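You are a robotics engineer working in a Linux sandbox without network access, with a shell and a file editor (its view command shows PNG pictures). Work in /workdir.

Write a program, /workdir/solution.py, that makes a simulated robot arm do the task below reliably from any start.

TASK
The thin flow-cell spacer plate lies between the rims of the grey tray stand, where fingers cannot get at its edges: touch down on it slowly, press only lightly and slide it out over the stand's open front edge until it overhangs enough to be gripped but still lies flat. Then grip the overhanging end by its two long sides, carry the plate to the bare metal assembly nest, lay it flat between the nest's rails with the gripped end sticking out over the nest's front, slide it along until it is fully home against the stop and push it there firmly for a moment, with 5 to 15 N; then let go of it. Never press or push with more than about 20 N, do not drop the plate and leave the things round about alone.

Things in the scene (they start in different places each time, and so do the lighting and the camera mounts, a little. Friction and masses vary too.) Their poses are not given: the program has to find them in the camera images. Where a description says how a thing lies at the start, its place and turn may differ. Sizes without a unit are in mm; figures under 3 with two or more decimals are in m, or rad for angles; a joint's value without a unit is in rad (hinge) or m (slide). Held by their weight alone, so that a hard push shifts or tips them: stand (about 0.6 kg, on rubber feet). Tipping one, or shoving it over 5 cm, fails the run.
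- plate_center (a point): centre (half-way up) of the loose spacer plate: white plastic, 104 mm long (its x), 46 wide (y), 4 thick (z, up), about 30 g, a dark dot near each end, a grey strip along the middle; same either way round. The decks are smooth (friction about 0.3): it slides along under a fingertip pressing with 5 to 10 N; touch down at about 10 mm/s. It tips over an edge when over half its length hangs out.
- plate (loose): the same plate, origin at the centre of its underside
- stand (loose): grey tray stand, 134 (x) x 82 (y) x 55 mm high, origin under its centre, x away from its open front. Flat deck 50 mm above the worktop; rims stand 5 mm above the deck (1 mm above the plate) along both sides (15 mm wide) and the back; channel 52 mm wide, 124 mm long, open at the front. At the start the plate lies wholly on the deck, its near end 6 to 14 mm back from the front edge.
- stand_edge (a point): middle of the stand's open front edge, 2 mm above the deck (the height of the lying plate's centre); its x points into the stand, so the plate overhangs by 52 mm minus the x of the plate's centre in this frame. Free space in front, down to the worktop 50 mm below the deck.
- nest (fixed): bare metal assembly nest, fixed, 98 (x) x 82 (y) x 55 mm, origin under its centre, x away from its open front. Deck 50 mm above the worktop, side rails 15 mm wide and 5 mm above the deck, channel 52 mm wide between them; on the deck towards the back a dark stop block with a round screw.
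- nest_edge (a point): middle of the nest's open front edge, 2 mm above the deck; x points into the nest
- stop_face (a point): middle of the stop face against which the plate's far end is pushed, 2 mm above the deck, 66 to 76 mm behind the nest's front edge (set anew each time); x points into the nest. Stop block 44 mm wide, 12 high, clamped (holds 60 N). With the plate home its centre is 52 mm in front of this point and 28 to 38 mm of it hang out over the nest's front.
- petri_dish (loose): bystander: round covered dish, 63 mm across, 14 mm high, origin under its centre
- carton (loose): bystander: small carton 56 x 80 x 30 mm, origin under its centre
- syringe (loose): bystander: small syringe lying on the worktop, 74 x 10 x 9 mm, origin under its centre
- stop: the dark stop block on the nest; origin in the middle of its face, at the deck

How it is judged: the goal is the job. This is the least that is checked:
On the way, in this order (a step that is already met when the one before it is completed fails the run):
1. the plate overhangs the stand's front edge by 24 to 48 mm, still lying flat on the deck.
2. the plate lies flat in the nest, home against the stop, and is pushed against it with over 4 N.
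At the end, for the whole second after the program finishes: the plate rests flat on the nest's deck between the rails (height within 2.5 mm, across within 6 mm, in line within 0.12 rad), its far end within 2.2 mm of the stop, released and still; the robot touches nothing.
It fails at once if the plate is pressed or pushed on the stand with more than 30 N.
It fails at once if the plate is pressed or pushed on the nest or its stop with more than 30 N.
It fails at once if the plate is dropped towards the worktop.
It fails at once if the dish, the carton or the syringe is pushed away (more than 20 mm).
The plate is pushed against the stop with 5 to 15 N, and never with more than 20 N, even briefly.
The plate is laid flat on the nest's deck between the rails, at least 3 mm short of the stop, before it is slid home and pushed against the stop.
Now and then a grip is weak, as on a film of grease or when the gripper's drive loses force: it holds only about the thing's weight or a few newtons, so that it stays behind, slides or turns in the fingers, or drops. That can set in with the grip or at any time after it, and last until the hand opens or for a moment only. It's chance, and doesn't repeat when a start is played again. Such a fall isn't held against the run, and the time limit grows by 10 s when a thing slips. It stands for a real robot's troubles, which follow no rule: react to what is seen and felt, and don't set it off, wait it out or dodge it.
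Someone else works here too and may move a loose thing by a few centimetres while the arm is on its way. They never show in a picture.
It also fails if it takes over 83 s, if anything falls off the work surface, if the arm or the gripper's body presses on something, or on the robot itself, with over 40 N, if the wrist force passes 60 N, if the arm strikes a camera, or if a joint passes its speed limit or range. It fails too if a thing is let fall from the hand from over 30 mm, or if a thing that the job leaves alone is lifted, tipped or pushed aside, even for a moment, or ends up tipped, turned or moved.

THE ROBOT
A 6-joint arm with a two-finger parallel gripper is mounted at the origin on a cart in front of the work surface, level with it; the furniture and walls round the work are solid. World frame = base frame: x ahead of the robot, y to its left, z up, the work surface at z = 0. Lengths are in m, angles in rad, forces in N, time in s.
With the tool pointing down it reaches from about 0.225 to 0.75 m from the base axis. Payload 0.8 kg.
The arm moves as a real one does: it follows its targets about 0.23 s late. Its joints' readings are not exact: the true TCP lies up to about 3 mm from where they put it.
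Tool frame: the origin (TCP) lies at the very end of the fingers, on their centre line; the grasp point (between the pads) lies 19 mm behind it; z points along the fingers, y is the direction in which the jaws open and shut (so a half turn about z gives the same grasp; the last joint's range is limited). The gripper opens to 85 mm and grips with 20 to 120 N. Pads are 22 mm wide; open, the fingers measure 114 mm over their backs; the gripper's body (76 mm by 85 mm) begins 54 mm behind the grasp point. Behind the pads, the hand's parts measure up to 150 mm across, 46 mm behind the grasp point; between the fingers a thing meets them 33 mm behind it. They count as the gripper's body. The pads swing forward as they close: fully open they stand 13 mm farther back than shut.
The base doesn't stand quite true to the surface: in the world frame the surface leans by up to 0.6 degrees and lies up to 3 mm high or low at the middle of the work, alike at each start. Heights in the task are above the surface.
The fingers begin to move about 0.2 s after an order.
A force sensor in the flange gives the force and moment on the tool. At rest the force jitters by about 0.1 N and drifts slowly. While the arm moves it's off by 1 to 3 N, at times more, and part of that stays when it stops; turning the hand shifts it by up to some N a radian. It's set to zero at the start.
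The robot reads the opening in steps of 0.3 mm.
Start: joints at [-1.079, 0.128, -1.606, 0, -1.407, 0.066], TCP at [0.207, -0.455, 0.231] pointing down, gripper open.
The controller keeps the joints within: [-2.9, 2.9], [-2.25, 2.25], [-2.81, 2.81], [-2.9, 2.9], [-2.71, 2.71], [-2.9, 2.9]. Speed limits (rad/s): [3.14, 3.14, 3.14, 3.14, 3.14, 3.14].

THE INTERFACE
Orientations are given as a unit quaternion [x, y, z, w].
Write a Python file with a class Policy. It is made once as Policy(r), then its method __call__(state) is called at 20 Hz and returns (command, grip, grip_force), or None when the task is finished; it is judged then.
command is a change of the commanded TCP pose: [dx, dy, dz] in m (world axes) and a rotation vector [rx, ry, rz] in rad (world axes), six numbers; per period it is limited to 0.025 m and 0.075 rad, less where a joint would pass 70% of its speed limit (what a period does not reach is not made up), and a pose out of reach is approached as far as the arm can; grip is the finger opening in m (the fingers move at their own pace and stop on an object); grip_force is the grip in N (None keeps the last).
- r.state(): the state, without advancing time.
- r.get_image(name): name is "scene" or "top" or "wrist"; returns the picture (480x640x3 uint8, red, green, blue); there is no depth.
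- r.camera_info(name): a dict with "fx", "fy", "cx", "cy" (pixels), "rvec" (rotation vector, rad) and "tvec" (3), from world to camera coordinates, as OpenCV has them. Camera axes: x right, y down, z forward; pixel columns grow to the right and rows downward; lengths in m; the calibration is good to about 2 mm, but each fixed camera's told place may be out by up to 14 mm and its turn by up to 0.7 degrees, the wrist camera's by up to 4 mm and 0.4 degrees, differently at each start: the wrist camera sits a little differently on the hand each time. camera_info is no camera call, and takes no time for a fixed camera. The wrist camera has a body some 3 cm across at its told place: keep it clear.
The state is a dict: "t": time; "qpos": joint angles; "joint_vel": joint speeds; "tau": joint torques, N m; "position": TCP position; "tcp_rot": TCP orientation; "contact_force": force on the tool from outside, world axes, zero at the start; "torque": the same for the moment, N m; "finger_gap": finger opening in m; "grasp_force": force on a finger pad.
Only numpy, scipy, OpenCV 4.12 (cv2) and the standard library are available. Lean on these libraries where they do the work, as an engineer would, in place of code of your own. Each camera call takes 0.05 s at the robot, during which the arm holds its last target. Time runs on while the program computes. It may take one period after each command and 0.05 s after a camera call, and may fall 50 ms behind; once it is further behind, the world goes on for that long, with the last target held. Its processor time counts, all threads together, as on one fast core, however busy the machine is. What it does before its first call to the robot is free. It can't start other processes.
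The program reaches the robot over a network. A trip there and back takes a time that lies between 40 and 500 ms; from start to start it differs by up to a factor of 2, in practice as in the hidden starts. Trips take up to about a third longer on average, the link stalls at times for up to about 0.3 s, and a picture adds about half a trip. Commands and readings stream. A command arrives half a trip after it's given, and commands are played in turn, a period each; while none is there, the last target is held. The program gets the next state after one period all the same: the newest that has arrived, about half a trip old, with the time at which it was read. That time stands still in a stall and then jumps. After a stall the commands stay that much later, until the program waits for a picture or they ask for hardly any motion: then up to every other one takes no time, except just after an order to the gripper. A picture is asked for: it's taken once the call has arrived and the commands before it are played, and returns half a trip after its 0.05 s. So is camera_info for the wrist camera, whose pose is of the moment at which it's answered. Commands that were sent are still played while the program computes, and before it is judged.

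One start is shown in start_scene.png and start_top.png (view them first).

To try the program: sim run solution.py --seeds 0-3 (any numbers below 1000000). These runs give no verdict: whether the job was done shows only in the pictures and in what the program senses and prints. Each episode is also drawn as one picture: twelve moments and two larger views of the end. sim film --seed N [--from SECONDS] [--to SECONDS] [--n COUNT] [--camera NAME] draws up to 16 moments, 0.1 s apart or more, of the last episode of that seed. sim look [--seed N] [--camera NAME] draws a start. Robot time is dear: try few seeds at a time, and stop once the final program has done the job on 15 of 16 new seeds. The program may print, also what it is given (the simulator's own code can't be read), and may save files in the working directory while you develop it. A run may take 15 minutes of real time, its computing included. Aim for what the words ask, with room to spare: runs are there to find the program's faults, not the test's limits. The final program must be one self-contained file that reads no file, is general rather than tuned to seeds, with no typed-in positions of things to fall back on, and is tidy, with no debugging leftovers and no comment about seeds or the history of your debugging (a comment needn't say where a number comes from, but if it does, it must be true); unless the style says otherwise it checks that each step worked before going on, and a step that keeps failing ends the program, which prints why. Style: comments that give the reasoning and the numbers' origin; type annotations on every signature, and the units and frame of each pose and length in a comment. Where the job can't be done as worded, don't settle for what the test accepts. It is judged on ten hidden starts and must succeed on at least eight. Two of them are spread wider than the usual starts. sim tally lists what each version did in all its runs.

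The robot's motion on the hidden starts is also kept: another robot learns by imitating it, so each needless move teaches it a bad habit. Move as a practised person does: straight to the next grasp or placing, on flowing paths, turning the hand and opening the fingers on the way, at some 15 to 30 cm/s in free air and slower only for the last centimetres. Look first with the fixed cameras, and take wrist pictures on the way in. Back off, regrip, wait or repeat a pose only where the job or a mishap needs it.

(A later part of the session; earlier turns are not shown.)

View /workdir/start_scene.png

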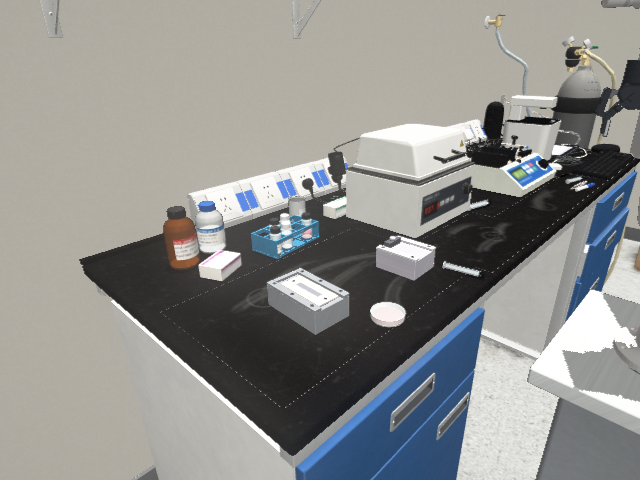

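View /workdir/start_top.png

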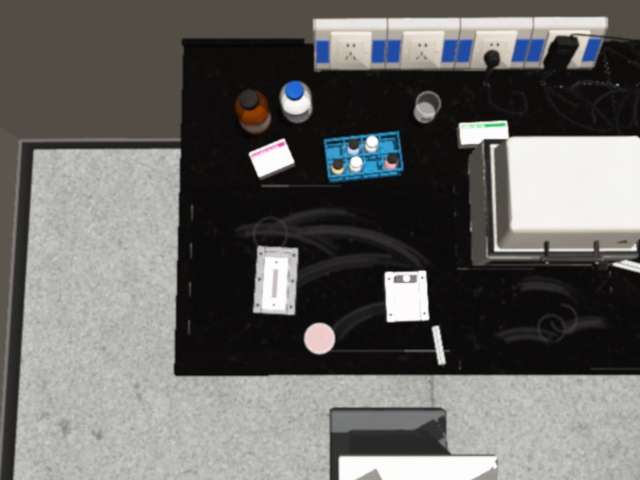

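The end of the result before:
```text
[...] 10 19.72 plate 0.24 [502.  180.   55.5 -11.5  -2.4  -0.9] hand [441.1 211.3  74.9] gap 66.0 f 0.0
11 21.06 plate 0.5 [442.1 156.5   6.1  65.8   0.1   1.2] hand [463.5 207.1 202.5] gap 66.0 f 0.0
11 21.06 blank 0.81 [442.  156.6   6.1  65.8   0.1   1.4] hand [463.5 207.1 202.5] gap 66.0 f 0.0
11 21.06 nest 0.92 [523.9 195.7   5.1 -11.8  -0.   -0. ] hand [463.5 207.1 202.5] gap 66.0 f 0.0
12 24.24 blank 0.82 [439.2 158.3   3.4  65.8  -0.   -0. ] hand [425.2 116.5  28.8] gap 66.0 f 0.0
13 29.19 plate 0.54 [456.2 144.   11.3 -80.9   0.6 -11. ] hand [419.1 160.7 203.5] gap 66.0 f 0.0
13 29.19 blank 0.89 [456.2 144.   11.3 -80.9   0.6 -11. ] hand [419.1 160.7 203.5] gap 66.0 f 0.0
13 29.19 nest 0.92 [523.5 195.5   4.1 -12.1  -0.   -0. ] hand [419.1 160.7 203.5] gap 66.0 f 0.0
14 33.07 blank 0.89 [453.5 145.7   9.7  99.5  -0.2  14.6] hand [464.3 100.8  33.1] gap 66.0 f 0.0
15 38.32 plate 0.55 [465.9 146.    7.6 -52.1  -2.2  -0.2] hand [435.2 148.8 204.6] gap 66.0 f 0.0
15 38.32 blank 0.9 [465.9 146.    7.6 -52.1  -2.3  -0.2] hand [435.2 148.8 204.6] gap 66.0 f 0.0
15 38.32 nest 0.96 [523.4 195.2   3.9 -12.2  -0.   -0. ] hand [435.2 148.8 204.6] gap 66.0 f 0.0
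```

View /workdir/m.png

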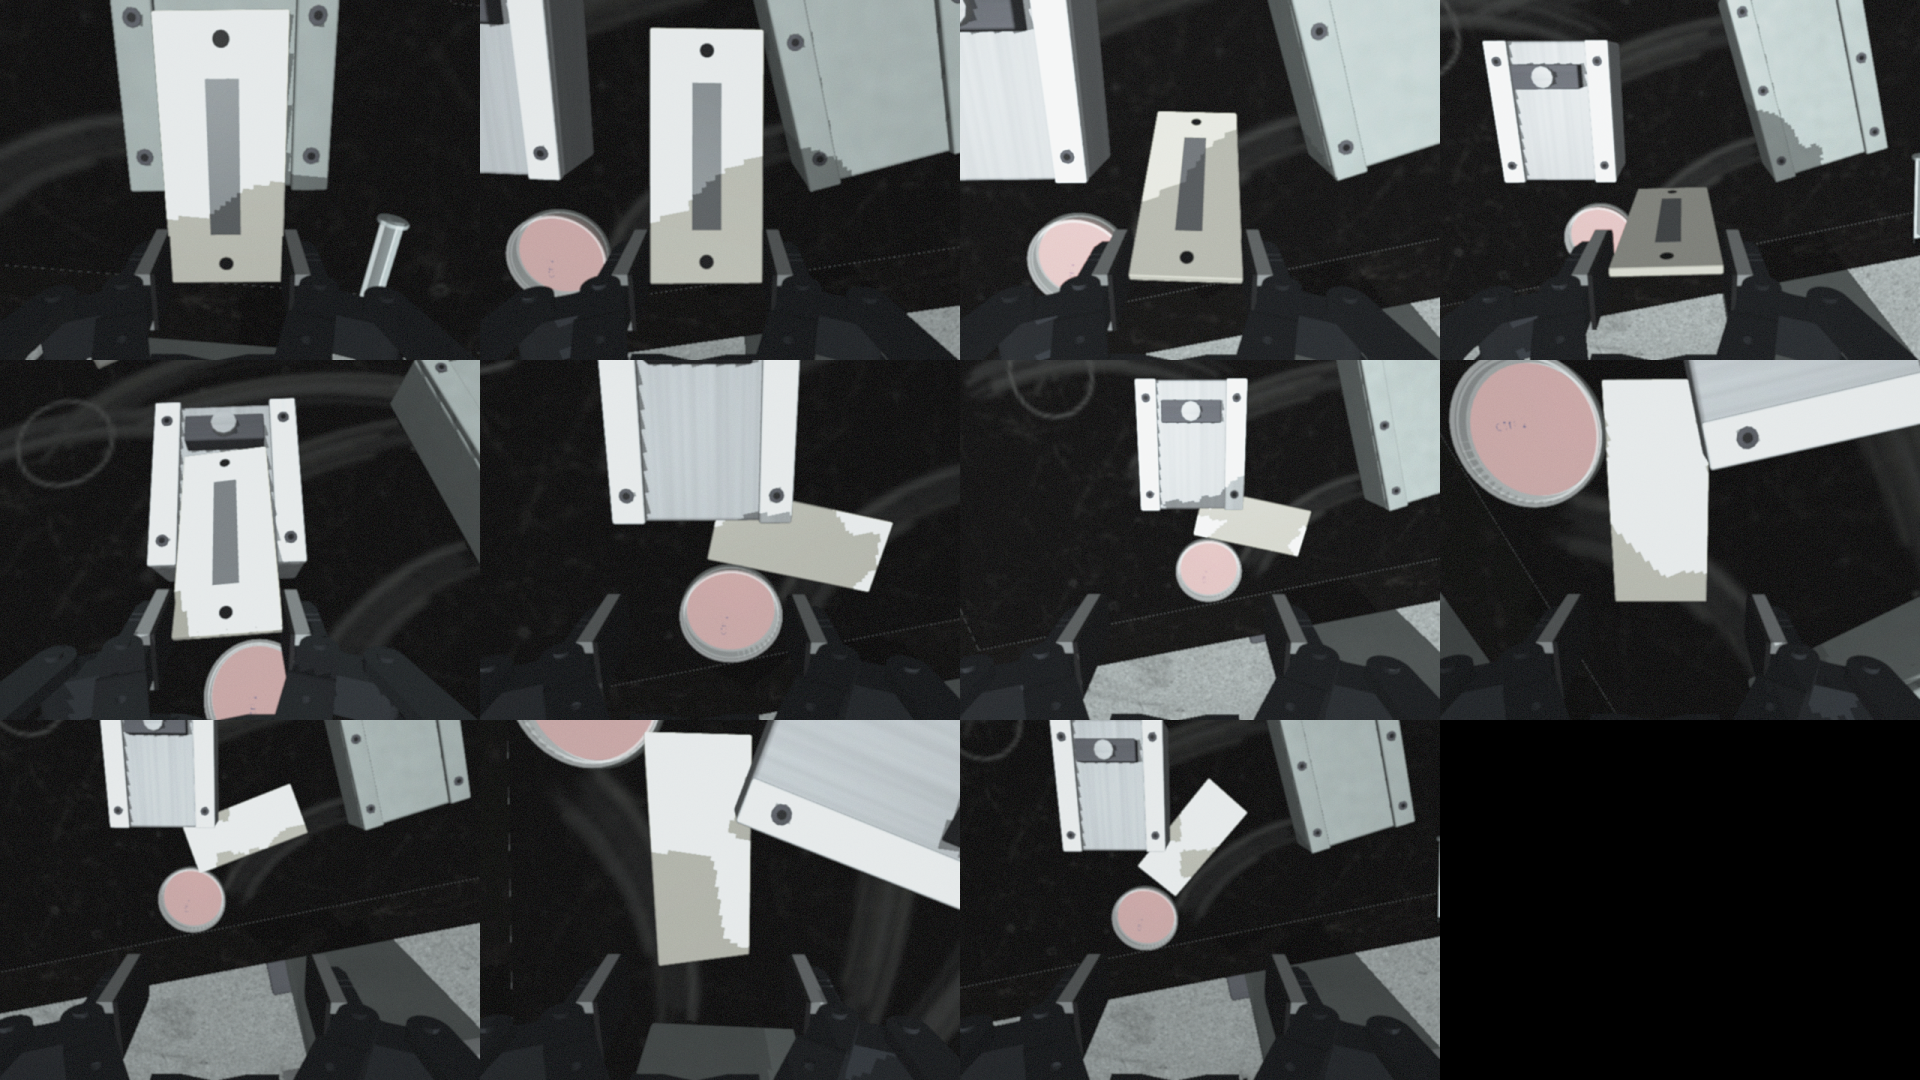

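```bash
cd /workdir && cat tail.py
```

```bash
cd /workdir && cat head.py
```

```text
# ------------------------------------------------------------------------------------------ motion

LAG = 0.3  # s from a command to the reading that shows it, as measured: the arm's lag and the link


class Arm:
    """The commanded pose, the readings so far, and the basic moves."""

    def __init__(self, state: State) -> None:
        self.readings = [state]
        self.target = hand_pose(state)
        self.velocity = np.zeros(3)  # of the target, m/s
        self.spin = np.zeros(3)  # of the target, rad/s
        self.opening = float(state["finger_gap"])  # as ordered, m
        self.grip_force = FIRM_GRIP  # N
        self.holding = False

    def read(self, state: State) -> None:
        """Keep a state unless it is the last one again, as it is while the link stalls."""
        if state["t"] > self.readings[-1]["t"]:
            self.readings.append(state)

    @property
    def hand(self) -> Array:
        """The hand's newest pose."""
        return hand_pose(self.readings[-1])

    @property
    def gap(self) -> float:
        """The fingers' newest opening, m."""
        return float(self.readings[-1]["finger_gap"])

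    def force(self, count: int = 1) -> Array:
        """Median of the last readings of the force on the tool, N in world axes."""
        return np.median([state["contact_force"] for state in self.readings[-count:]], axis=0)

    def pads_touch(self) -> bool:
        """Whether the pads have felt anything in the last readings; the weakest grip still gives over 0.05 N."""
        return any(state["grasp_force"] > 0.05 for state in self.readings[-3:])

    def lead(self, direction: Array) -> float:
        """How far the target is ahead of the hand along a unit vector, m."""
        return float((self.target - self.hand)[:3, 3] @ direction)

    def step(self, move: Sequence[float] = (0, 0, 0), turn: Sequence[float] = (0, 0, 0)) -> Command:
        """The command that shifts (m) and turns (rad) the target, in world axes."""
        if self.holding and (self.gap < PLATE_W - 8 * MM or not self.pads_touch()):
            self.holding = False
            raise Mishap("the plate slipped out of the fingers")
        self.velocity, self.spin = np.divide(move, PERIOD), np.divide(turn, PERIOD)
        self.target = rigid(Rotation.from_rotvec(turn) * Rotation.from_matrix(self.target[:3, :3]),
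                            self.target[:3, 3] + move)
        return [*move, *turn], self.opening, self.grip_force

    def jump(self, move: Array) -> Command:
        """Shift the target (m) at once, without leaving it any speed."""
        command = self.step(move)
        self.velocity = np.zeros(3)
        return command

    def towards(self, goal: Array, speed: float) -> Command:
        """One period's motion to a hand pose, at up to speed (m/s), bending smoothly out of the last."""
        now, usual = self.force(), self.force(12)
        resisted = (now - usual) @ (goal - self.hand)[:3, 3] < 0 and norm(now) > norm(usual)
        if resisted and norm(now - usual) > 10.0:  # N; free motion was seen to give up to 6.5
            raise Mishap("the hand ran into something")
        way = (goal - self.target)[:3, 3]
        turn = Rotation.from_matrix(goal[:3, :3] @ self.target[:3, :3].T).as_rotvec()
        velocity = capped(way / PERIOD, min(speed, np.sqrt(2 * 0.5 * norm(way))))  # brakes at 0.5 m/s^2
        spin = capped(turn / PERIOD, min(0.9, np.sqrt(2 * 2.0 * norm(turn))))  # and at 2 rad/s^2
        return self.step((self.velocity + capped(velocity - self.velocity, 1.2 * PERIOD)) * PERIOD,
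                         (self.spin + capped(spin - self.spin, 5.0 * PERIOD)) * PERIOD)

    def glide(self, goal: Array, speed: float, blend: float = 1e-4) -> Steps:
        """Take the target to the goal, or to within blend (m) of it, so that the next move rounds the corner."""
        while separation(self.target, goal) > blend:
            yield self.towards(goal, speed)

    def arrive(self, goal: Array, speed: float, within: float) -> Steps:
        """Head for the goal until the lagging hand itself is within this distance (m) of it."""
        deadline = self.readings[-1]["t"] + 4.0 + 1.5 * separation(self.target, goal) / speed
        while separation(self.hand, goal) > within:
            if self.readings[-1]["t"] > deadline:
                self.target = self.hand  # the controller drops what is out of reach
                raise Mishap("the hand does not get to its goal")
            yield self.towards(goal, speed)

    def halt(self) -> Steps:
        """Stop short: take the target back to where the hand is."""
        here = self.hand[:3, 3]
        while norm(here - self.target[:3, 3]) > 1e-4:
            yield self.jump(capped(here - self.target[:3, 3], 15 * MM))

    def fingers(self, opening: float) -> Steps:
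        """Order an opening (m) and wait until the fingers have moved and come to rest, 2 s at most."""
        self.opening, self.holding, before = opening, False, self.gap
        for _ in range(round(2.0 / PERIOD)):
            yield self.step()
            at_rest = np.ptp([state["finger_gap"] for state in self.readings[-3:]]) < 0.7 * MM
            if abs(self.gap - opening) < 8 * MM or (abs(self.gap - before) > 2 * MM and at_rest):
                return

    def touch_down(self, speed: float, threshold: float, expected: float, doubt: float) -> Steps:
        """Sink at speed (m/s) until the force rises by threshold (N); return its reading before (N, world).

        Contact is expected at that TCP height, give or take doubt (both m); until then the sensor's
        offset is followed. The target never leads the hand by more than it does in free air, which
        bounds the force however late the readings come.
        """
        free = self.force(6)
        while (self.force() - free)[2] < threshold:
            if self.hand[2, 3] > expected + doubt / 2:
                free = self.force(8)
            if self.hand[2, 3] < expected - doubt:
                raise Mishap("felt nothing where the surface should be")
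            room = 1.5 * MM + LAG * speed - self.lead(-UP)  # the joints' friction takes about 1 mm
            yield self.step(-UP * np.clip(room, 0.1 * speed * PERIOD, speed * PERIOD))
        return free


# --------------------------------------------------------------------------------------------- job

class Policy:
    """Runs the job as one sequence of steps, a command per call."""

    def __init__(self, r: Any) -> None:
        self.robot = r
        self.arm = Arm(r.state())
        self.wrist = r.camera_info("wrist")
        self.mount = inv(self.arm.hand) @ camera_pose(self.wrist)  # the camera in the hand's frame
        self.picture_time = np.inf  # the quickest picture so far, s
        self.stand = self.nest = self.plate = np.eye(4)  # as last seen
        self.top: Picture  # the top camera's picture of the start
        self.top_nest = np.eye(4)  # the nest as that picture has it
        self.face = PLATE  # the model of the plate's upper side
        self.held = np.eye(4)  # the gripped plate in the hand's frame
        self.stop = float(np.mean(STOP_RANGE))  # the stop's face behind the nest's front edge, m
        self.free = np.zeros(3)  # the force sensor's last reading out of contact, N in world axes
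        self.steps = self.run()

    def __call__(self, state: State) -> Command | None:
        self.arm.read(state)
        if self.arm.holding:
            self.plate = self.arm.hand @ self.held
        return next(self.steps, None)

    def run(self) -> Steps:
        """Do the job; after a mishap find the plate again and go on from wherever it lies."""
        try:
            self.survey()
            for attempt in range(TRIES):
                try:
                    yield from (self.recover() if attempt else self.approach_stand())
                    if self.needs_sliding():
                        yield from self.slide_out()
                    yield from self.grip()
                    if not lies_in(self.plate, self.nest):
                        yield from self.carry()
                        yield from self.lay()
                    yield from self.push_home()
                    yield from self.let_go()
                    print("The plate is home.")
                    return
                except Mishap as mishap:
                    print(f"Try {attempt + 1}: {mishap}.")
            raise Failure(f"{TRIES} tries have failed")
        except Failure as failure:
            print(f"Giving up: {failure}.")

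    # Seeing

    def image(self, camera: str) -> tuple[Array, float]:
        """A camera's image and the time (s) that getting it took."""
        asked = self.robot.state()["t"]
        image = self.robot.get_image(camera)
        self.arm.read(self.robot.state())
        took = max(self.arm.readings[-1]["t"] - asked, 0.05)
        self.picture_time = min(self.picture_time, took)
        return image, took

    def look(self, exact: bool = False) -> Picture:
        """A wrist picture, posed where the moving hand was when it was taken.

        If the link stalled, that moment is in doubt; an exact picture is then taken again.
        """
        for _ in range(LOOKS):
            image, took = self.image("wrist")
            recent = self.arm.readings[-3:]
            times = np.array([state["t"] for state in recent]) - recent[-1]["t"]
            course = np.polyfit(times, [state["position"] for state in recent], 2)
            # A picture costs 0.05 s and 1.5 trips; the reading after it is 0.05 s and half a trip younger.
            age = 0.05 + (self.picture_time - 0.05) / 3
            latest, earliest = (np.polyval(course, -age - delay) for delay in (0.0, took - self.picture_time))
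            if not exact or norm(latest - earliest) < 2.5 * MM:
                break
        hand = self.arm.hand
        hand[:3, 3] = latest
        return Picture(image, self.wrist, hand @ self.mount)

    def survey(self) -> None:
        """Find stand, nest and stop with the top camera, whose pose errors leave up to 3 cm."""
        info = self.robot.camera_info("top")
        self.top = top = Picture(self.image("top")[0], info, camera_pose(info))
        found = []
        for name, model in (("stand", STAND), ("nest", NEST)):
            # Searched: all the worktop ahead that is within reach, and any turn that faces the robot.
            rough = top.search(model, pose(x=0.52), (0.26, 0.56), 0.8, 3 * MM)
            found.append(top.best_fit(model, [rough], IN_PLANE, TIGHT, least=0.35))
            if found[-1] is None:
                raise Failure(f"the top camera does not show the {name}")
        self.stand, self.nest = found
        self.top_nest = self.nest.copy()
        self.plate = self.stand @ pose(x=(PLATE_L - STAND_L) / 2 + 10 * MM, z=DECK)  # 6 to 14 mm back
        block, _ = top.fit(STOP, self.nest @ pose(x=self.stop + (STOP_L - NEST_L) / 2), IN_PLANE, TIGHT)
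        self.stop = float(np.clip((inv(self.nest) @ block)[0, 3] + (NEST_L - STOP_L) / 2, *STOP_RANGE))

    def sight(self) -> Array:
        """Unit vector from the wrist camera to the fingertips, in the hand's frame."""
        way = (TIPS_FRAME - self.mount)[:3, 3]
        return way / norm(way)

    def align_camera(self, picture: Picture) -> None:
        """Correct the wrist camera's told place, up to 4 mm out, across its line of sight to the shut fingertips."""
        hand = picture.camera @ inv(self.mount)
        tips = find_fingertips(picture, hand @ TIPS_FRAME)
        if tips is not None:  # otherwise the told place has to do
            error, sight = (inv(hand) @ tips - TIPS_FRAME)[:3, 3], self.sight()
            self.mount[:3, 3] -= error - (error @ sight) * sight
            picture.camera = hand @ self.mount

    def calibrate_by_touch(self, spot: Array) -> None:
        """Correct the camera along its line of sight: the fingertips have just met what it placed at spot."""
        error = self.sight() * (self.arm.hand - spot)[2, 3] / self.sight()[2]  # m, in the hand's frame
        if norm(error) > 8 * MM:
            raise Mishap("touched something other than the plate")
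        self.mount[:3, 3] += error
        correction = pose(*self.arm.hand[:3, :3] @ error)
        self.stand, self.plate = correction @ self.stand, correction @ self.plate
        self.nest[2, 3] = self.stand[2, 3]  # both are on the worktop

    def see_stand(self, picture: Picture) -> None:
        """Update the stand, which may have been moved by some cm, and with it the plate that it carries."""
        if self.arm.gap < 5 * MM:  # shut fingers hide its near part
            picture.crop_below(picture.camera @ inv(self.mount) @ TIPS_FRAME)
        stand = picture.locate(STAND, self.stand, LEVEL, 60 * MM, 0.25)
        if stand is None:
            raise Mishap("the wrist camera does not show the stand")
        self.plate = level(stand) @ inv(self.stand) @ self.plate
        self.stand = level(stand)

    def see_plate_on_deck(self, picture: Picture) -> None:
        """Update the plate along the stand's channel. If glare hides it, its place is still known to 4 mm."""
        if lies_in(self.plate, self.stand):
            guess = at_height(level(self.plate), self.stand[2, 3] + DECK)
            searched = picture.search(self.face, guess, (45 * MM, 4 * MM), 0.03, 1.5 * MM)
            plate = picture.best_fit(self.face, (searched, guess), IN_PLANE, CLOSE, least=0.55)
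            self.plate = guess if plate is None else level(plate)

    def flattened(self, picture: Picture, plate: Array) -> Array:
        """The plate's pose, refitted as level if its tilt is too small to tell from the fit's scatter."""
        return level(picture.fit(self.face, level(plate), LEVEL, TIGHT)[0]) if tilt_of(plate) < 0.045 else plate

    def see_plate(self, picture: Picture) -> None:
        """Update the loose plate, from a guess that is good to 2 or 3 cm."""
        plate = picture.locate(self.face, self.plate, FREE, 30 * MM, 0.2)
        if plate is None:
            raise Mishap("the wrist camera does not show the plate")
        self.plate = self.flattened(picture, plate)

    def see_nest(self, picture: Picture) -> None:
        """Update the nest; its rails show on both sides of the plate."""
        nest = picture.locate(RAILS, self.nest, LEVEL, 60 * MM, 0.06)
        if nest is None:
            raise Mishap("the wrist camera does not show the nest")
        self.nest = level(nest)

    def has_slipped(self, picture: Picture) -> bool:
        """Update the plate's pose in the fingers and tell whether it has changed."""
        hand, before = picture.camera @ inv(self.mount), self.held
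        plate, share = picture.fit(self.face, hand @ before, FREE, CLOSE)
        if share < 0.65:
            # Gripped by one end, a slipping plate turns about the pads, at most until it hangs down.
            turned = [hinged(hand @ before, GRIP_POINT, pitch - pitch_of(before))
                      for pitch in np.arange(-0.16, 1.7, 0.08)]
< truncated lines 285-400 >
...    yield from arm.arrive(grasp, NEAR, within=12 * MM if deep else 3 * MM)
        yield from arm.glide(grasp, NEAR)
        yield from arm.fingers(0.0)
        if abs(arm.gap - PLATE_W) > 4 * MM:
            raise Mishap("the fingers did not close on the plate's sides")
        arm.holding = True
        self.free = arm.force(10)  # most of these readings are from before the pads met the plate
        # Closing lines the plate up between the pads.
        held = inv(arm.hand) @ self.plate
        self.held = pose(held[0, 3], 0.0, held[2, 3], pitch=pitch_of(held))

    def carry(self) -> Steps:
        """Lift the plate and take it over the nest, checking the grip at the start, on the way and there."""
        arm = self.arm
        lifted = pose(z=self.stand[2, 3] + CARRY - low_end(self.plate)) @ arm.target
        yield from arm.arrive(lifted, NEAR, within=22 * MM)
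        if self.has_slipped(self.look()):
            raise Mishap("the plate slipped as it was lifted")
        yield from arm.glide(self.over_nest(CARRY), TRAVEL, blend=60 * MM)
        # After a small dip the hand can tilt to make up for it, as long as the plate clears the nest.
        if self.has_slipped(self.look()) and low_end(inv(self.nest) @ arm.hand @ self.held) < STOP_TOP + 4 * MM:
            raise Mishap("the plate swung down in the fingers")
        for _ in range(LOOKS):
            hover = self.over_nest(STOP_TOP + 8 * MM)
            yield from arm.arrive(hover, TRAVEL, within=6 * MM)
            picture = self.look(exact=True)
            slipped = self.has_slipped(picture)
            self.see_nest(picture)
            if slipped:
                raise Mishap("the plate slipped on its way to the nest")
            if apart(hover, self.over_nest(STOP_TOP + 8 * MM)) < 14 * MM:  # further off, the plate hides a rail
                return
        raise Mishap("cannot line up with the nest")

    def lay(self) -> Steps:
        """Line the plate up above the rails and sink until the deck is felt."""
        arm, laid = self.arm, self.over_nest(DECK)
        yield from arm.arrive(self.over_nest(RIM + 1 * MM), NEAR, within=6 * MM)
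        yield from arm.glide(self.over_nest(DECK + 1.5 * MM), 0.03)
        speed = 0.005  # m/s: gently, or the deck would lever the plate round in the pads
        self.free = yield from arm.touch_down(speed, 1.5, laid[2, 3], 4 * MM)
        if arm.hand[2, 3] > laid[2, 3] + 3 * MM:
            raise Mishap("the plate came down on a rail")
        yield arm.jump(UP * (LAG * speed + 0.3 * MM))

    def push_home(self) -> Steps:
        """Slide the plate along the deck into the stop and hold the push there for half a second."""
        arm, inward = self.arm, self.nest[:3, 0]
        firm = 0  # periods for which the push has been near its goal
        for _ in range(round(8.0 / PERIOD)):
            felt = arm.force(2) - self.free
            push = -felt @ inward
            reach = reach_in(arm.hand @ self.held, self.nest)
            if reach > min(self.stop + 8 * MM, STOP_RANGE[1] + 3 * MM):  # the pads are still 5 mm off the nest
                raise Mishap("the plate slid in the fingers instead of pushing")
            firm = firm + 1 if push > PUSH - 2 else 0
            if firm * PERIOD >= 0.5:
                break
            # The speed follows the missing force: about 8 mm/s while sliding, dying away at the stop.
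            # The arm gives 3.5 N per mm this way, so beyond a lead of 2.9 mm the target only creeps,
            # lest late readings let the push overshoot.
            room = max(2.9 * MM - arm.lead(inward), 0.6 * MM * PERIOD)
            advance = min((PUSH - push) * 0.8 * MM * PERIOD, room)
            rise = max(felt[2] - 1.0, -1.0) * 0.35 * MM * PERIOD  # keeps the deck in touch with 1 N
            yield arm.step(inward * advance + UP * rise)
        else:
            raise Mishap("the push did not build up")
        if reach < self.stop - 4.5 * MM:
            raise Mishap("the plate jammed short of the stop")
        yield arm.jump(-inward * arm.lead(inward))  # ease off, or the freed hand springs on

    def let_go(self) -> Steps:
        """Open, rise, and check on the way up that the plate stayed where it was pushed."""
        arm, pushed = self.arm, reach_in(self.plate, self.nest)
        yield from arm.fingers(OPENING)
        away = pose(z=70 * MM) @ arm.target
        yield from arm.arrive(away, 0.18, within=35 * MM)
        picture = self.look()
        self.see_nest(picture)
        self.see_plate(picture)
        if not lies_in(self.plate, self.nest) or reach_in(self.plate, self.nest) < pushed - 1.8 * MM:
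            raise Mishap("the released plate is not home")
        yield from arm.glide(away, 0.18)

    # After a mishap

    def recover(self) -> Steps:
        """Get the plate out of the hand, as only a fresh grip can be trusted, and find it again."""
        arm = self.arm
        yield from arm.halt()
        if arm.holding:
            yield from self.set_down()
        elif arm.gap < 5 * MM or norm(arm.force() - self.free) > 9.0:  # it may be pressing on something
            yield from arm.glide(pose(z=15 * MM) @ arm.target, NEAR, blend=5 * MM)
        yield from arm.fingers(OPENING)
        if any(is_over(self.plate, fixture, length, 0.0) for fixture, length in self.fixtures()):
            self.plate = pose(*self.plate[:2, 3], self.stand[2, 3] + DECK, yaw_of(self.plate))
            with suppress(Mishap):
                yield from self.inspect()
                return
        yield from self.search_for_plate()
        if self.plate[2, 3] < self.stand[2, 3] + 0.8 * DECK:
            yield from self.make_room()
        yield from self.come_over(self.above_grip())
        yield from self.inspect()

    def set_down(self) -> Steps:
        """Lay a plate that has turned in the fingers back on the stand if it is still there, or else in the nest.

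        Its far end lands first, and the hand swings down about it.
        """
        arm = self.arm
        yield from arm.arrive(arm.target, NEAR, within=5 * MM)
        self.has_slipped(self.look())
        if lies_in(arm.hand @ self.held, self.nest):
            return
        if self.far_end_is_on(self.stand, STAND_L):
            place = self.stand @ pose(x=(PLATE_L - STAND_L) / 2 - OVERHANG, z=DECK)
        else:
            if not self.far_end_is_on(self.nest, NEST_L):
                # High enough to clear everything even if the plate comes to hang straight down.
                high = self.nest[2, 3] + STOP_TOP + PLATE_L
                yield from arm.arrive(at_height(arm.target, high), NEAR, within=20 * MM)
                # Stop beside the nest, where the plate does not hide it.
                side = np.copysign(FIXTURE_W, (inv(self.nest) @ arm.hand)[1, 3])
                yield from arm.arrive(at_height(self.nest @ pose(-40 * MM, side), high), NEAR, within=4 * MM)
            picture = self.look(exact=True)
            self.has_slipped(picture)
            self.see_nest(picture)
            place = self.over_nest(DECK) @ self.held
        arm.grip_force = LIGHT_GRIP
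        if pitch_of(arm.hand @ self.held) > 0.4:
            # It may turn and shift in the pads on the way, so it is looked at again when nearly flat.
            yield from self.swing_down(place, 0.25)
            self.has_slipped(self.look())
        yield from self.swing_down(place, 0.0)
        arm.holding, self.plate = False, place

    def swing_down(self, place: Array, pitch: float) -> Steps:
        """Land the held plate's far end as for this pose, and lower its gripped end until it dips by pitch (rad).

        Forcing a firmly held plate round can twist it out of the pads, so the hand itself leans
        back first, by up to 0.6 rad, and only the rest is left to the plate.
        """
        arm, start = self.arm, pitch_of(self.arm.hand @ self.held)
        leaning = max(0.6 + pitch_of(arm.hand), 0.0)  # rad still allowed
        arc = []
        for angle in np.linspace(max(start, 0.0), pitch, 8):
            held = hinged(self.held, GRIP_POINT, -max(start - angle - leaning, 0.0))
            arc.append(pose(z=1.5 * MM) @ hinged(place, FAR_END, angle) @ inv(held))
        yield from arm.arrive(at_height(arc[0], min(arm.hand[2, 3], arc[0][2, 3] + 18 * MM)), NEAR, within=8 * MM)
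        for goal in arc:
            yield from arm.glide(goal, SLIDE, blend=3 * MM)
        yield from arm.arrive(arc[-1], SLIDE, within=3 * MM)

    def far_end_is_on(self, fixture: Array, length: float) -> bool:
        """Whether the held plate's far end is on or just above the fixture of this length (m)."""
        far = self.arm.hand @ self.held @ FAR_END
        return is_over(far, fixture, length, PLATE_W / 2) and DECK - 6 * MM < (far - fixture)[2, 3] < CARRY + 10 * MM

    def come_over(self, goal: Array) -> Steps:
        """Go above a hand pose by way of a height that clears the fixtures."""
        arm, clear = self.arm, self.stand[2, 3] + CARRY + 20 * MM
        if arm.target[2, 3] < clear:
            yield from arm.glide(at_height(arm.target, clear), TRAVEL, blend=20 * MM)
        yield from arm.arrive(at_height(goal, max(goal[2, 3], clear)), TRAVEL, within=12 * MM)

    def inspect(self) -> Steps:
        """Look at the loose plate from above the end that will be gripped."""
        yield from self.arm.arrive(self.above_grip(), NEAR, within=4 * MM)
        picture = self.look(exact=True)
        self.see_plate(picture)
        if is_over(self.plate, self.stand, STAND_L, 50 * MM):  # the stand may have been shifted too
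            stand = picture.locate(STAND, self.stand, LEVEL, 60 * MM, 0.25)
            self.stand = self.stand if stand is None else level(stand)

    def search_for_plate(self) -> Steps:
        """Find the plate in a wide view of where it was lost, or else of the fixtures' fronts."""
        for place in (self.plate, self.stand @ pose(x=-STAND_L / 2), self.nest @ pose(x=-NEST_L / 2)):
            around = pose(*place[:2, 3], self.stand[2, 3], yaw_of(self.nest))
            vantage = around @ pose(x=-0.02, z=0.2)
            yield from self.come_over(vantage)
            yield from self.arm.arrive(vantage, NEAR, within=3 * MM)  # for a sharp picture
            picture = self.look(exact=True)
            # It may lie on the worktop, on a fixture, or aslant between the two.
            flat = [picture.search(PLATE, around @ pose(z=z), (0.12, 0.2), np.pi / 2, 2.5 * MM)
                    for z in (0.0, DECK / 2, DECK)]
            guesses = [guess @ pose(pitch=pitch) for guess in flat for pitch in (0.0, -0.5, 0.5)]
            # So wide a search finds chance likenesses in the fixtures, so more of the model must fit.
            for face, least in ((PLATE, 0.65), (BLANK_PLATE, 0.75)):
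                plate = picture.best_fit(face, guesses, FREE, WIDE, least)
                if plate is not None:
                    if face is BLANK_PLATE:
                        print("The plate has fallen on its face and will be laid with its marks down.")
                    self.plate, self.face = plate, face
                    nest = picture.locate(RAILS, self.nest, LEVEL, 50 * MM, 0.06, least=0.8)
                    if nest is not None:  # it need not be in view
                        self.nest = at_height(level(nest), self.nest[2, 3])
                    return
        raise Failure("the plate is nowhere to be seen")

    def make_room(self) -> Steps:
        """Choose the fallen plate's end to grip, and drag it into the open if the fingers do not fit round it."""
        self.plate, shift = self.way_out()
        if norm(shift) > 0:
            # With the jaws' axis along the plate, the shut fingers fit wherever the plate does.
            spot = min((level(self.plate) @ pose(z=PLATE_T, yaw=s * np.pi / 2) for s in (-1, 1)), key=twist)
            self.arm.opening = 0.0
            yield from self.come_over(spot)
            yield from self.touch_plate(spot)
            yield from self.drag(shift)
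            yield from self.come_over(self.arm.target)
            self.arm.opening = OPENING

    def way_out(self) -> tuple[Array, Array]:
        """The fallen plate, its near end being the one to grip, and the least shift (m, world) that frees that end."""
        cell, half = 3 * MM, 80
        frame = at_height(level(self.plate), self.nest[2, 3])
        x, y = np.meshgrid(*2 * [np.arange(-half, half + 1) * cell])
        grid = np.dstack([x, y, np.zeros_like(x), np.ones_like(x)])  # a map in the plate's frame

        def near(things: Array, length: float, width: float) -> Array:
            """Where on the map a box of this size (m) would meet the things."""
            return maximum_filter(things, size=(round(width / cell) | 1, round(length / cell) | 1))

        fixtures = np.any([(np.abs(grid @ (inv(fixture) @ frame)[:2].T) < (length / 2, FIXTURE_W / 2)).all(axis=2)
                           for fixture, length in self.fixtures()], axis=0)
        # Whatever else was bright on the black worktop at the start is a bystander, or the floor.
        bright = self.top.plan(self.top_nest @ inv(self.nest) @ frame, (half, half), cell) > 110
        others = bright & ~near(fixtures, 40 * MM, 40 * MM)
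        no_way = near(fixtures, PLATE_L, PLATE_W) | near(others, PLATE_L + 10 * MM, PLATE_W + 10 * MM)
        # The open hand is about 134 mm across at the fixtures' height and 100 mm at its tips.
        # A plate that is dragged anyway gets some more room.
        no_grip = [near(fixtures, 44 * MM + spare, 134 * MM + spare) | near(others, 28 * MM + spare, 100 * MM + spare)
                   for spare in (0.0, 16 * MM)]
        longest = 0.15 if tilt_of(self.plate) < 0.25 else cell  # a leaning plate cannot be dragged
        options = []
        for end in (pose(), pose(yaw=np.pi)):
            turn = abs(yaw_of(inv(self.nest) @ frame @ end))
            if turn > 2.2 or twist(frame @ end) > 2.6:  # the last joint's range, there or on the way
                continue
            for heading in np.linspace(0, 2 * np.pi, 24, endpoint=False):
                for distance in np.arange(0, longest, cell):
                    shift = pose(yaw=heading)[:3, 0] * distance
                    centre, grip = (tuple(np.rint(place[1::-1] / cell + half).astype(int))
                                    for place in (shift, shift + (end @ GRIP_POINT)[:3, 3]))
                    if distance > 2 * cell and no_way[centre]:
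                        break
                    if not no_grip[int(distance > 0)][grip]:
                        effort = distance + 0.03 * turn + (0.1 if distance else 0.0)  # in m of dragging
                        options.append((effort, self.plate @ end, frame[:3, :3] @ shift))
                        break
        if not options:
            raise Failure("the fallen plate cannot be reached without disturbing other things")
        return min(options, key=lambda option: option[0])[1:]
```

```text
"""Slide the spacer plate out of its tray stand, carry it to the nest and push it home.

The top camera finds stand and nest roughly; wrist pictures on the way in fix them and the plate to
a fraction of a millimetre by fitting their edges; every contact is made by feel.

Units are m, rad, N and s. A pose is a 4x4 matrix, in the world frame unless its comment says
otherwise. The frames, all with z up:
  stand, nest  origin under the centre, x away from the open front
  plate        origin in the middle of the underside, x away from the end that is gripped
  hand         the tool frame turned half round its x: origin at the TCP, x towards the wrist camera
"""
from __future__ import annotations

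from collections.abc import Generator, Sequence
from contextlib import suppress
from typing import Any

import cv2
import numpy as np
from numpy.linalg import inv, norm
from scipy.ndimage import maximum_filter
from scipy.spatial.transform import Rotation

Array = np.ndarray
State = dict[str, Any]
Command = tuple[list[float], float, float]
Steps = Generator[Command, None, Any]  # a piece of motion: one command per control period

MM = 1e-3
PERIOD = 0.05  # s
UP = np.array([0.0, 0.0, 1.0])

# Sizes from the task description, m.
DECK, RIM, STOP_TOP = 50 * MM, 55 * MM, 62 * MM  # heights above the worktop
STAND_L, NEST_L, FIXTURE_W, CHANNEL_W = 134 * MM, 98 * MM, 82 * MM, 52 * MM
PLATE_L, PLATE_W, PLATE_T = 104 * MM, 46 * MM, 4 * MM
STOP_RANGE = (66 * MM, 76 * MM)  # the stop's face, behind the nest's front edge

# Lengths chosen for the job, m.
OVERHANG = 37 * MM  # about the middle of the 24 to 48 mm allowed
PRESS_AT = 12 * MM  # behind the plate's centre, so that the fingertips stay well over the deck
INSET = 9 * MM  # pads' centre from the plate's end: at least 8 mm between pads and nest when home
DEPTH = 10 * MM  # TCP below the gripped plate
OPENING = 66 * MM  # 10 mm of play on each side of the plate
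CARRY = 80 * MM  # the carried plate above the worktop: plate and fingertips clear both fixtures
SHORT = 7 * MM  # the plate is laid this far short of the stop (at least 3 mm are asked)

# Forces, N.
PRESS, PUSH = 7.0, 9.5  # near the middle of the ranges asked for, as the sensor may be off by 1 to 3 N
FIRM_GRIP, LIGHT_GRIP = 40.0, 20.0  # to hold the push with friction to spare; the gripper's least

# Speeds, m/s: in free air, near things, dragging the plate, and touching down on it.
TRAVEL, NEAR, SLIDE, TOUCH = 0.27, 0.12, 0.05, 0.009

TRIES = 9  # at the job; a regrip takes about 4 s, fetching a fallen plate 8 to 16 s
LOOKS = 3  # at one thing


class Mishap(Exception):
    """A step did not work, but may on another try."""


class Failure(Exception):
    """The job cannot go on."""


# ---------------------------------------------------------------------------------------- geometry

def rigid(rotation: Rotation, origin: Sequence[float]) -> Array:
    """The pose with this orientation and origin (m)."""
    matrix = np.eye(4)
    matrix[:3, :3], matrix[:3, 3] = rotation.as_matrix(), origin
    return matrix


def pose(x: float = 0.0, y: float = 0.0, z: float = 0.0, yaw: float = 0.0, pitch: float = 0.0) -> Array:
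    """A pose from m and rad; positive pitch dips the x axis."""
    return rigid(Rotation.from_euler("ZY", [yaw, pitch]), (x, y, z))


def yaw_of(frame: Array) -> float:
    """Heading of the frame's x axis about z, rad; read from its y axis, so any pitch is allowed."""
    return float(np.arctan2(-frame[0, 1], frame[1, 1]))


def tilt_of(frame: Array) -> float:
    """Angle between the frame's z axis and its parent's, rad."""
    return float(np.arccos(np.clip(frame[2, 2], -1, 1)))


def pitch_of(frame: Array) -> float:
    """How far the frame's x axis dips, rad."""
    return float(np.arctan2(-frame[2, 0], frame[2, 2]))


def level(frame: Array) -> Array:
    """The frame with its tilt taken out."""
    return pose(*frame[:3, 3], yaw_of(frame))


def at_height(frame: Array, z: float) -> Array:
    """The frame moved straight up or down to this height, m."""
    return pose(z=z - frame[2, 3]) @ frame


def twist(hand: Array) -> float:
    """How far the last joint is from its middle at this upright hand pose, rad."""
    return abs(yaw_of(pose(yaw=-np.arctan2(hand[1, 3], hand[0, 3])) @ hand))


def apart(a: Array, b: Array) -> float:
    """Distance between two poses' origins, m."""
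    return float(norm(a[:3, 3] - b[:3, 3]))


def separation(a: Array, b: Array) -> float:
    """How far one hand pose is from another, m; a turn counts as the way it moves the held plate's far end."""
    return max(apart(a, b), PLATE_L * float(Rotation.from_matrix(a[:3, :3].T @ b[:3, :3]).magnitude()))


def capped(vector: Array, length: float) -> Array:
    """The vector, shortened to this length if it is longer."""
    return vector * min(1.0, length / max(norm(vector), 1e-12))


def hand_pose(state: State) -> Array:
    """The hand's pose as the joints report it."""
    return rigid(Rotation.from_quat(state["tcp_rot"]) * Rotation.from_rotvec([np.pi, 0, 0]), state["position"])


def camera_pose(info: dict[str, Any]) -> Array:
    """A camera's told pose."""
    return inv(rigid(Rotation.from_rotvec(info["rvec"]), info["tvec"]))


def overhang(plate: Array, stand: Array) -> float:
    """How far the plate sticks out over the stand's front edge, m."""
    return float((PLATE_L - STAND_L) / 2 - (inv(stand) @ plate)[0, 3])


def reach_in(plate: Array, nest: Array) -> float:
    """How far the plate's far end is behind the nest's front edge, m."""
    return float((PLATE_L + NEST_L) / 2 + (inv(nest) @ plate)[0, 3])


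def low_end(plate: Array) -> float:
    """Height of the plate's lower end, m."""
    return float(plate[2, 3] - abs(plate[2, 0]) * PLATE_L / 2)


def lies_in(plate: Array, fixture: Array) -> bool:
    """Whether the plate lies flat in the fixture's channel (a side up on a rim tilts it by 0.1 rad)."""
    seat = inv(fixture) @ plate
    return bool(abs(seat[0, 3]) < STAND_L / 2 and abs(seat[1, 3]) < 4.5 * MM
                and abs(seat[2, 3] - DECK) < 3 * MM and tilt_of(seat) < 0.08 and abs(yaw_of(seat)) < 0.12)


def is_over(frame: Array, fixture: Array, length: float, margin: float) -> bool:
    """Whether the frame's origin is within margin (m) of the outline of a fixture of this length (m)."""
    x, y = (inv(fixture) @ frame)[:2, 3]
    return bool(abs(x) < length / 2 + margin and abs(y) < FIXTURE_W / 2 + margin)


# Places on the plate, in its frame.
GRIP_POINT = pose(x=INSET - PLATE_L / 2, z=PLATE_T / 2)
FAR_END = pose(x=PLATE_L / 2)


def hinged(plate: Array, hinge: Array, pitch: float) -> Array:
    """The plate turned by pitch (rad) about a place on it (plate frame)."""
    return plate @ hinge @ pose(pitch=pitch) @ inv(hinge)


# ------------------------------------------------------------------------------------------ vision
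# A model is a set of points on a thing's visible edges, one per row: the place (m) and the direction
# towards the edge's brighter side, both in the thing's frame.

def line(start: Sequence[float], end: Sequence[float], bright: Sequence[float]) -> Array:
    """A straight edge, with a point every 2 mm."""
    count = round(norm(np.subtract(end, start)) / (2 * MM))
    return np.hstack([np.linspace(start, end, 2 * count + 1)[1::2], np.tile(bright, (count, 1))])


def box(length: float, width: float, z: float, inside: int) -> Array:
    """A centred rectangle at height z (m), brighter (inside = 1) or darker (-1) than its ground."""
    a, b = length / 2, width / 2
    return np.vstack([line((-a, s * b, z), (a, s * b, z), (0, -s * inside, 0)) for s in (-1, 1)]
                     + [line((s * a, -b, z), (s * a, b, z), (-s * inside, 0, 0)) for s in (-1, 1)])


def dot(x: float, y: float, z: float, radius: float) -> Array:
    """A dark round mark (m)."""
    angle = np.linspace(0, 2 * np.pi, 12, endpoint=False)
    outward = np.column_stack([np.cos(angle), np.sin(angle), np.zeros_like(angle)])
    return np.hstack([np.array([x, y, z]) + radius * outward, outward])


def fixture_model(length: float, back_height: float, screws: Sequence[float]) -> Array:
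    """Outline from above, lower where the channel is open, and the pairs of screws in the rims (m)."""
    edges = box(length, FIXTURE_W, RIM, 1)
    channel = np.abs(edges[:, 1]) < CHANNEL_W / 2
    edges[channel, 2] = np.where(edges[channel, 0] < 0, DECK, back_height)
    return np.vstack([edges] + [dot(x, s * 33.5 * MM, RIM + 0.5 * MM, 3.1 * MM) for x in screws for s in (-1, 1)])


# The sizes of screws, strip, dots, stop block and fingertips were measured in wrist pictures.
STAND = fixture_model(STAND_L, RIM, (-52 * MM, 0.0, 52 * MM))
NEST = fixture_model(NEST_L, DECK, (-36 * MM, 36 * MM))
RAILS = NEST[NEST[:, 2] > DECK]  # what the plate does not hide of it
BLANK_PLATE = box(PLATE_L, PLATE_W, PLATE_T, 1)  # its underside has no marks
PLATE = np.vstack([BLANK_PLATE, box(60 * MM, 12 * MM, PLATE_T, -1)]
                  + [dot(s * 43 * MM, 0.0, PLATE_T, 2.75 * MM) for s in (-1, 1)])
STOP_L = 16 * MM
STOP = box(STOP_L, 44 * MM, STOP_TOP, -1)
# The shut fingertips show two grey flanks with a dark seam between them, the one model here.
# Their frame, given in the hand's, lies in the flanks at their very end, with x up the fingers.
# The flanks appear about 9.5 mm from the fingers' centre line.
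TIPS_FRAME = pose(x=9.5 * MM, pitch=-np.pi / 2)
SEAM = np.vstack([line((8 * MM, s * 1.45 * MM, 0), (24 * MM, s * 1.45 * MM, 0), (0, s, 0)) for s in (-1, 1)])

# How far a fit may stray from its first guess: along x, y, z (m) and about x, y, z (rad).
SIDEWAYS = np.array([1e-5, 0.01, 1e-5, 1e-5, 1e-5, 1e-5])
IN_PLANE = np.array([0.01, 0.01, 1e-5, 1e-5, 1e-5, 0.1])
LEVEL = np.array([0.01, 0.01, 0.01, 1e-3, 1e-3, 0.1])
FREE = np.array([0.01, 0.01, 0.01, 0.1, 0.1, 0.1])
# How far a fit's successive rounds look for edges, px, by how good its first guess is.
TIGHT, CLOSE, WIDE = (3, 2, 2), (7, 5, 3, 2, 2), (14, 10, 7, 5, 3, 2, 2)
SEEN = 0.45  # share of a model's points that must lie on edges; a wrong fit gets 0.1 to 0.3


class Picture:
    """A grey picture and the pose of the camera that took it."""

    def __init__(self, image: Array, info: dict[str, Any], camera: Array) -> None:
        self.grey = cv2.GaussianBlur(cv2.cvtColor(image, cv2.COLOR_RGB2GRAY).astype(np.float32), (0, 0), 0.8)
        self.lens = np.array([[info["fx"], 0, info["cx"]], [0, info["fy"], info["cy"]], [0, 0, 1]])
        self.camera = camera

    def crop_below(self, frame: Array) -> None:
        """Drop the rows from a frame's origin down, where the hand hides the scene."""
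        seen = self.lens @ (inv(self.camera) @ frame)[:3, 3]
        self.grey = self.grey[:int(seen[1] / seen[2])]

    def plan(self, frame: Array, half: Sequence[int], cell: float) -> Array:
        """The picture redrawn in a frame's x-y plane, half (x, y) pixels of size cell (m) to each side."""
        view = inv(self.camera) @ frame @ pose(-half[0] * cell, -half[1] * cell)
        return cv2.warpPerspective(self.grey, self.lens @ view[:3, [0, 1, 3]] * (cell, cell, 1),
                                   (2 * half[0] + 1, 2 * half[1] + 1), borderMode=cv2.BORDER_REPLICATE,
                                   flags=cv2.INTER_LINEAR | cv2.WARP_INVERSE_MAP)

    def search(self, model: Array, guess: Array, reach: Sequence[float], turn: float, cell: float) -> Array:
        """The model's best pose in the guess's own plane, within +-reach (x, y; m) and +-turn (rad).

        Edge directions are matched on a grid of size cell (m). Their strength is levelled off, so
        lighting and shadows count for little.
        """
        radius = int(np.hypot(model[:, 0], model[:, 1]).max() / cell) + 2
        free = np.array([int(r / cell) for r in reach])
        plan = self.plan(guess @ pose(z=model[:, 2].max()), radius + free, cell)
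        plan = np.log(plan + 40)  # the offset keeps the black worktop's noise small
        slope = np.dstack([cv2.Sobel(plan, cv2.CV_32F, *order, scale=0.25) for order in ((1, 0), (0, 1))])
        slope = cv2.GaussianBlur(slope / np.hypot(norm(slope, axis=2, keepdims=True), 0.1), (0, 0), 0.8)
        best_score, best = -np.inf, guess
        for yaw in np.linspace(-turn, turn, 2 * int(np.ceil(turn * radius / 2.5)) + 1):  # corners move 2.5 cells
            spin = pose(yaw=yaw)[:2, :2]
            column, row = np.rint(model[:, :2] @ spin.T / cell + radius).astype(int).T
            template = np.zeros((2 * radius + 1, 2 * radius + 1, 2), np.float32)
            np.add.at(template, (row, column), model[:, 3:5] @ spin.T)
            _, score, _, place = cv2.minMaxLoc(cv2.matchTemplate(slope, template, cv2.TM_CCORR))
            if score > best_score:
                best_score, best = score, guess @ pose(*(place - free) * cell, yaw=yaw)
        return best

    def edges_near(self, pixel: Array, across: Array, span: int) -> tuple[Array, Array]:
        """Distance (px) from each pixel to the steepest rise along its direction, and if there is one."""
        offsets = np.arange(-span - 1, span + 1.25, 0.5)
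        probe = (pixel[:, None] + offsets[None, :, None] * across[:, None]).astype(np.float32)
        profile = cv2.remap(self.grey, probe, None, cv2.INTER_LINEAR, borderMode=cv2.BORDER_REPLICATE)
        rise = profile[:, 2:] - profile[:, :-2]
        rows, peak = np.arange(len(pixel)), rise[:, 1:-1].argmax(axis=1) + 1
        before, top, after = (rise[rows, peak + k] for k in (-1, 0, 1))
        found = (top >= np.maximum(before, after)) & (top > 0.03 * (profile[rows, peak + 1] + 60))
        vertex = 0.25 * (before - after) / np.minimum(before - 2 * top + after, -1e-3)  # of a parabola
        return np.where(found, offsets[peak + 1] + vertex, 0.0), found

    def fit(self, model: Array, guess: Array, spread: Array, spans: Sequence[int]) -> tuple[Array, float]:
        """Pull the model onto the picture's edges, looking ever less far (spans, px) for them.

        Returns its pose and the share of its points in view that end within a pixel of an edge.
        Points that are hidden or caught by a shadow lose their weight.
        """
        view = inv(self.camera) @ guess
        shift = np.zeros(6)  # translation (m) and rotation vector (rad) in the guess's frame
        for span in spans:
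            spin = Rotation.from_rotvec(shift[3:]).as_matrix()
            arm, bright = model[:, :3] @ spin.T, model[:, 3:] @ spin.T
            seen = (arm + shift[:3]) @ view[:3, :3].T + view[:3, 3]
            depth = np.maximum(seen[:, 2:], 0.01)
            pixel = seen @ self.lens[:2].T / depth
            jacobian = (self.lens[:2] - pixel[:, :, None] * UP) / depth[:, :, None] @ view[:3, :3]
            along = np.einsum("nij,nj->ni", jacobian, np.cross(bright, spin[:, 2]))
            across = along[:, ::-1] * (1, -1) / norm(along, axis=1, keepdims=True)
            across *= np.sign(np.einsum("ni,nij,nj->n", across, jacobian, bright))[:, None]
            miss, found = self.edges_near(pixel, across, span)
            in_view = np.all((pixel > 3) & (pixel < np.array(self.grey.shape[::-1]) - 4), axis=1)
            found &= in_view
            pull = np.einsum("ni,nij->nj", across, jacobian)
            design = np.hstack([pull, np.cross(arm, pull)]) * spread
            change = np.zeros(6)
            for _ in range(4):
                weight = found / (1 + ((miss - design @ change) / (span / 4)) ** 2) ** 2
                change = np.linalg.solve(design.T @ (weight[:, None] * design) + np.eye(6),
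                                         design.T @ (weight * miss) - shift / spread)
            shift += change * spread
        matched = found & (np.abs(miss - design @ change) < 1.0)
        share = matched.sum() / max(in_view.sum(), len(model) / 3)
        return guess @ rigid(Rotation.from_rotvec(shift[3:]), shift[:3]), float(share)

    def best_fit(self, model: Array, guesses: Sequence[Array], spread: Array, spans: Sequence[int],
                 least: float = SEEN) -> Array | None:
        """The best of the fits from several first guesses, or None if its share is below the least."""
        found, share = max((self.fit(model, guess, spread, spans) for guess in guesses), key=lambda fit: fit[1])
        return found if share > least else None

    def locate(self, model: Array, guess: Array, spread: Array, reach: float, turn: float,
               least: float = SEEN) -> Array | None:
        """The model's pose within reach (m) and turn (rad) of the guess, or None if it is not seen."""
        searched = self.search(model, guess, (reach, reach), turn, 1.5 * MM)
        return self.best_fit(model, (searched, guess), spread, CLOSE, least)


def find_fingertips(picture: Picture, guess: Array) -> Array | None:
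    """Where the shut fingertips' frame appears to be, within the guess's plane; None if not seen."""
    rough = picture.search(SEAM, guess, (0.0, 7 * MM), 0.0, 0.5 * MM)
    tips = picture.best_fit(SEAM, [rough], SIDEWAYS, TIGHT)
    if tips is None:
        return None
    # Whatever lies behind them, the fingers end where the contrast of flanks and seam does.
    cell, half = 0.25 * MM, (72, 20)
    plan = picture.plan(tips, half, cell)
    y = np.arange(-half[1], half[1] + 1) * cell
    seam = plan[np.abs(y) < 0.7 * MM].mean(axis=0)
    contrast = np.array([plan[side * y > 3 * MM].mean(axis=0) - seam for side in (-1, 1)])[:, ::-1]
    usual = np.median(contrast[:, :20], axis=1, keepdims=True)  # 13 to 18 mm up the fingers
    ended = np.flatnonzero((np.abs(contrast - usual) > usual / 2).any(axis=0))
    return tips @ pose(x=(half[0] - ended[0]) * cell) if len(ended) and ended[0] > 20 else tips
```

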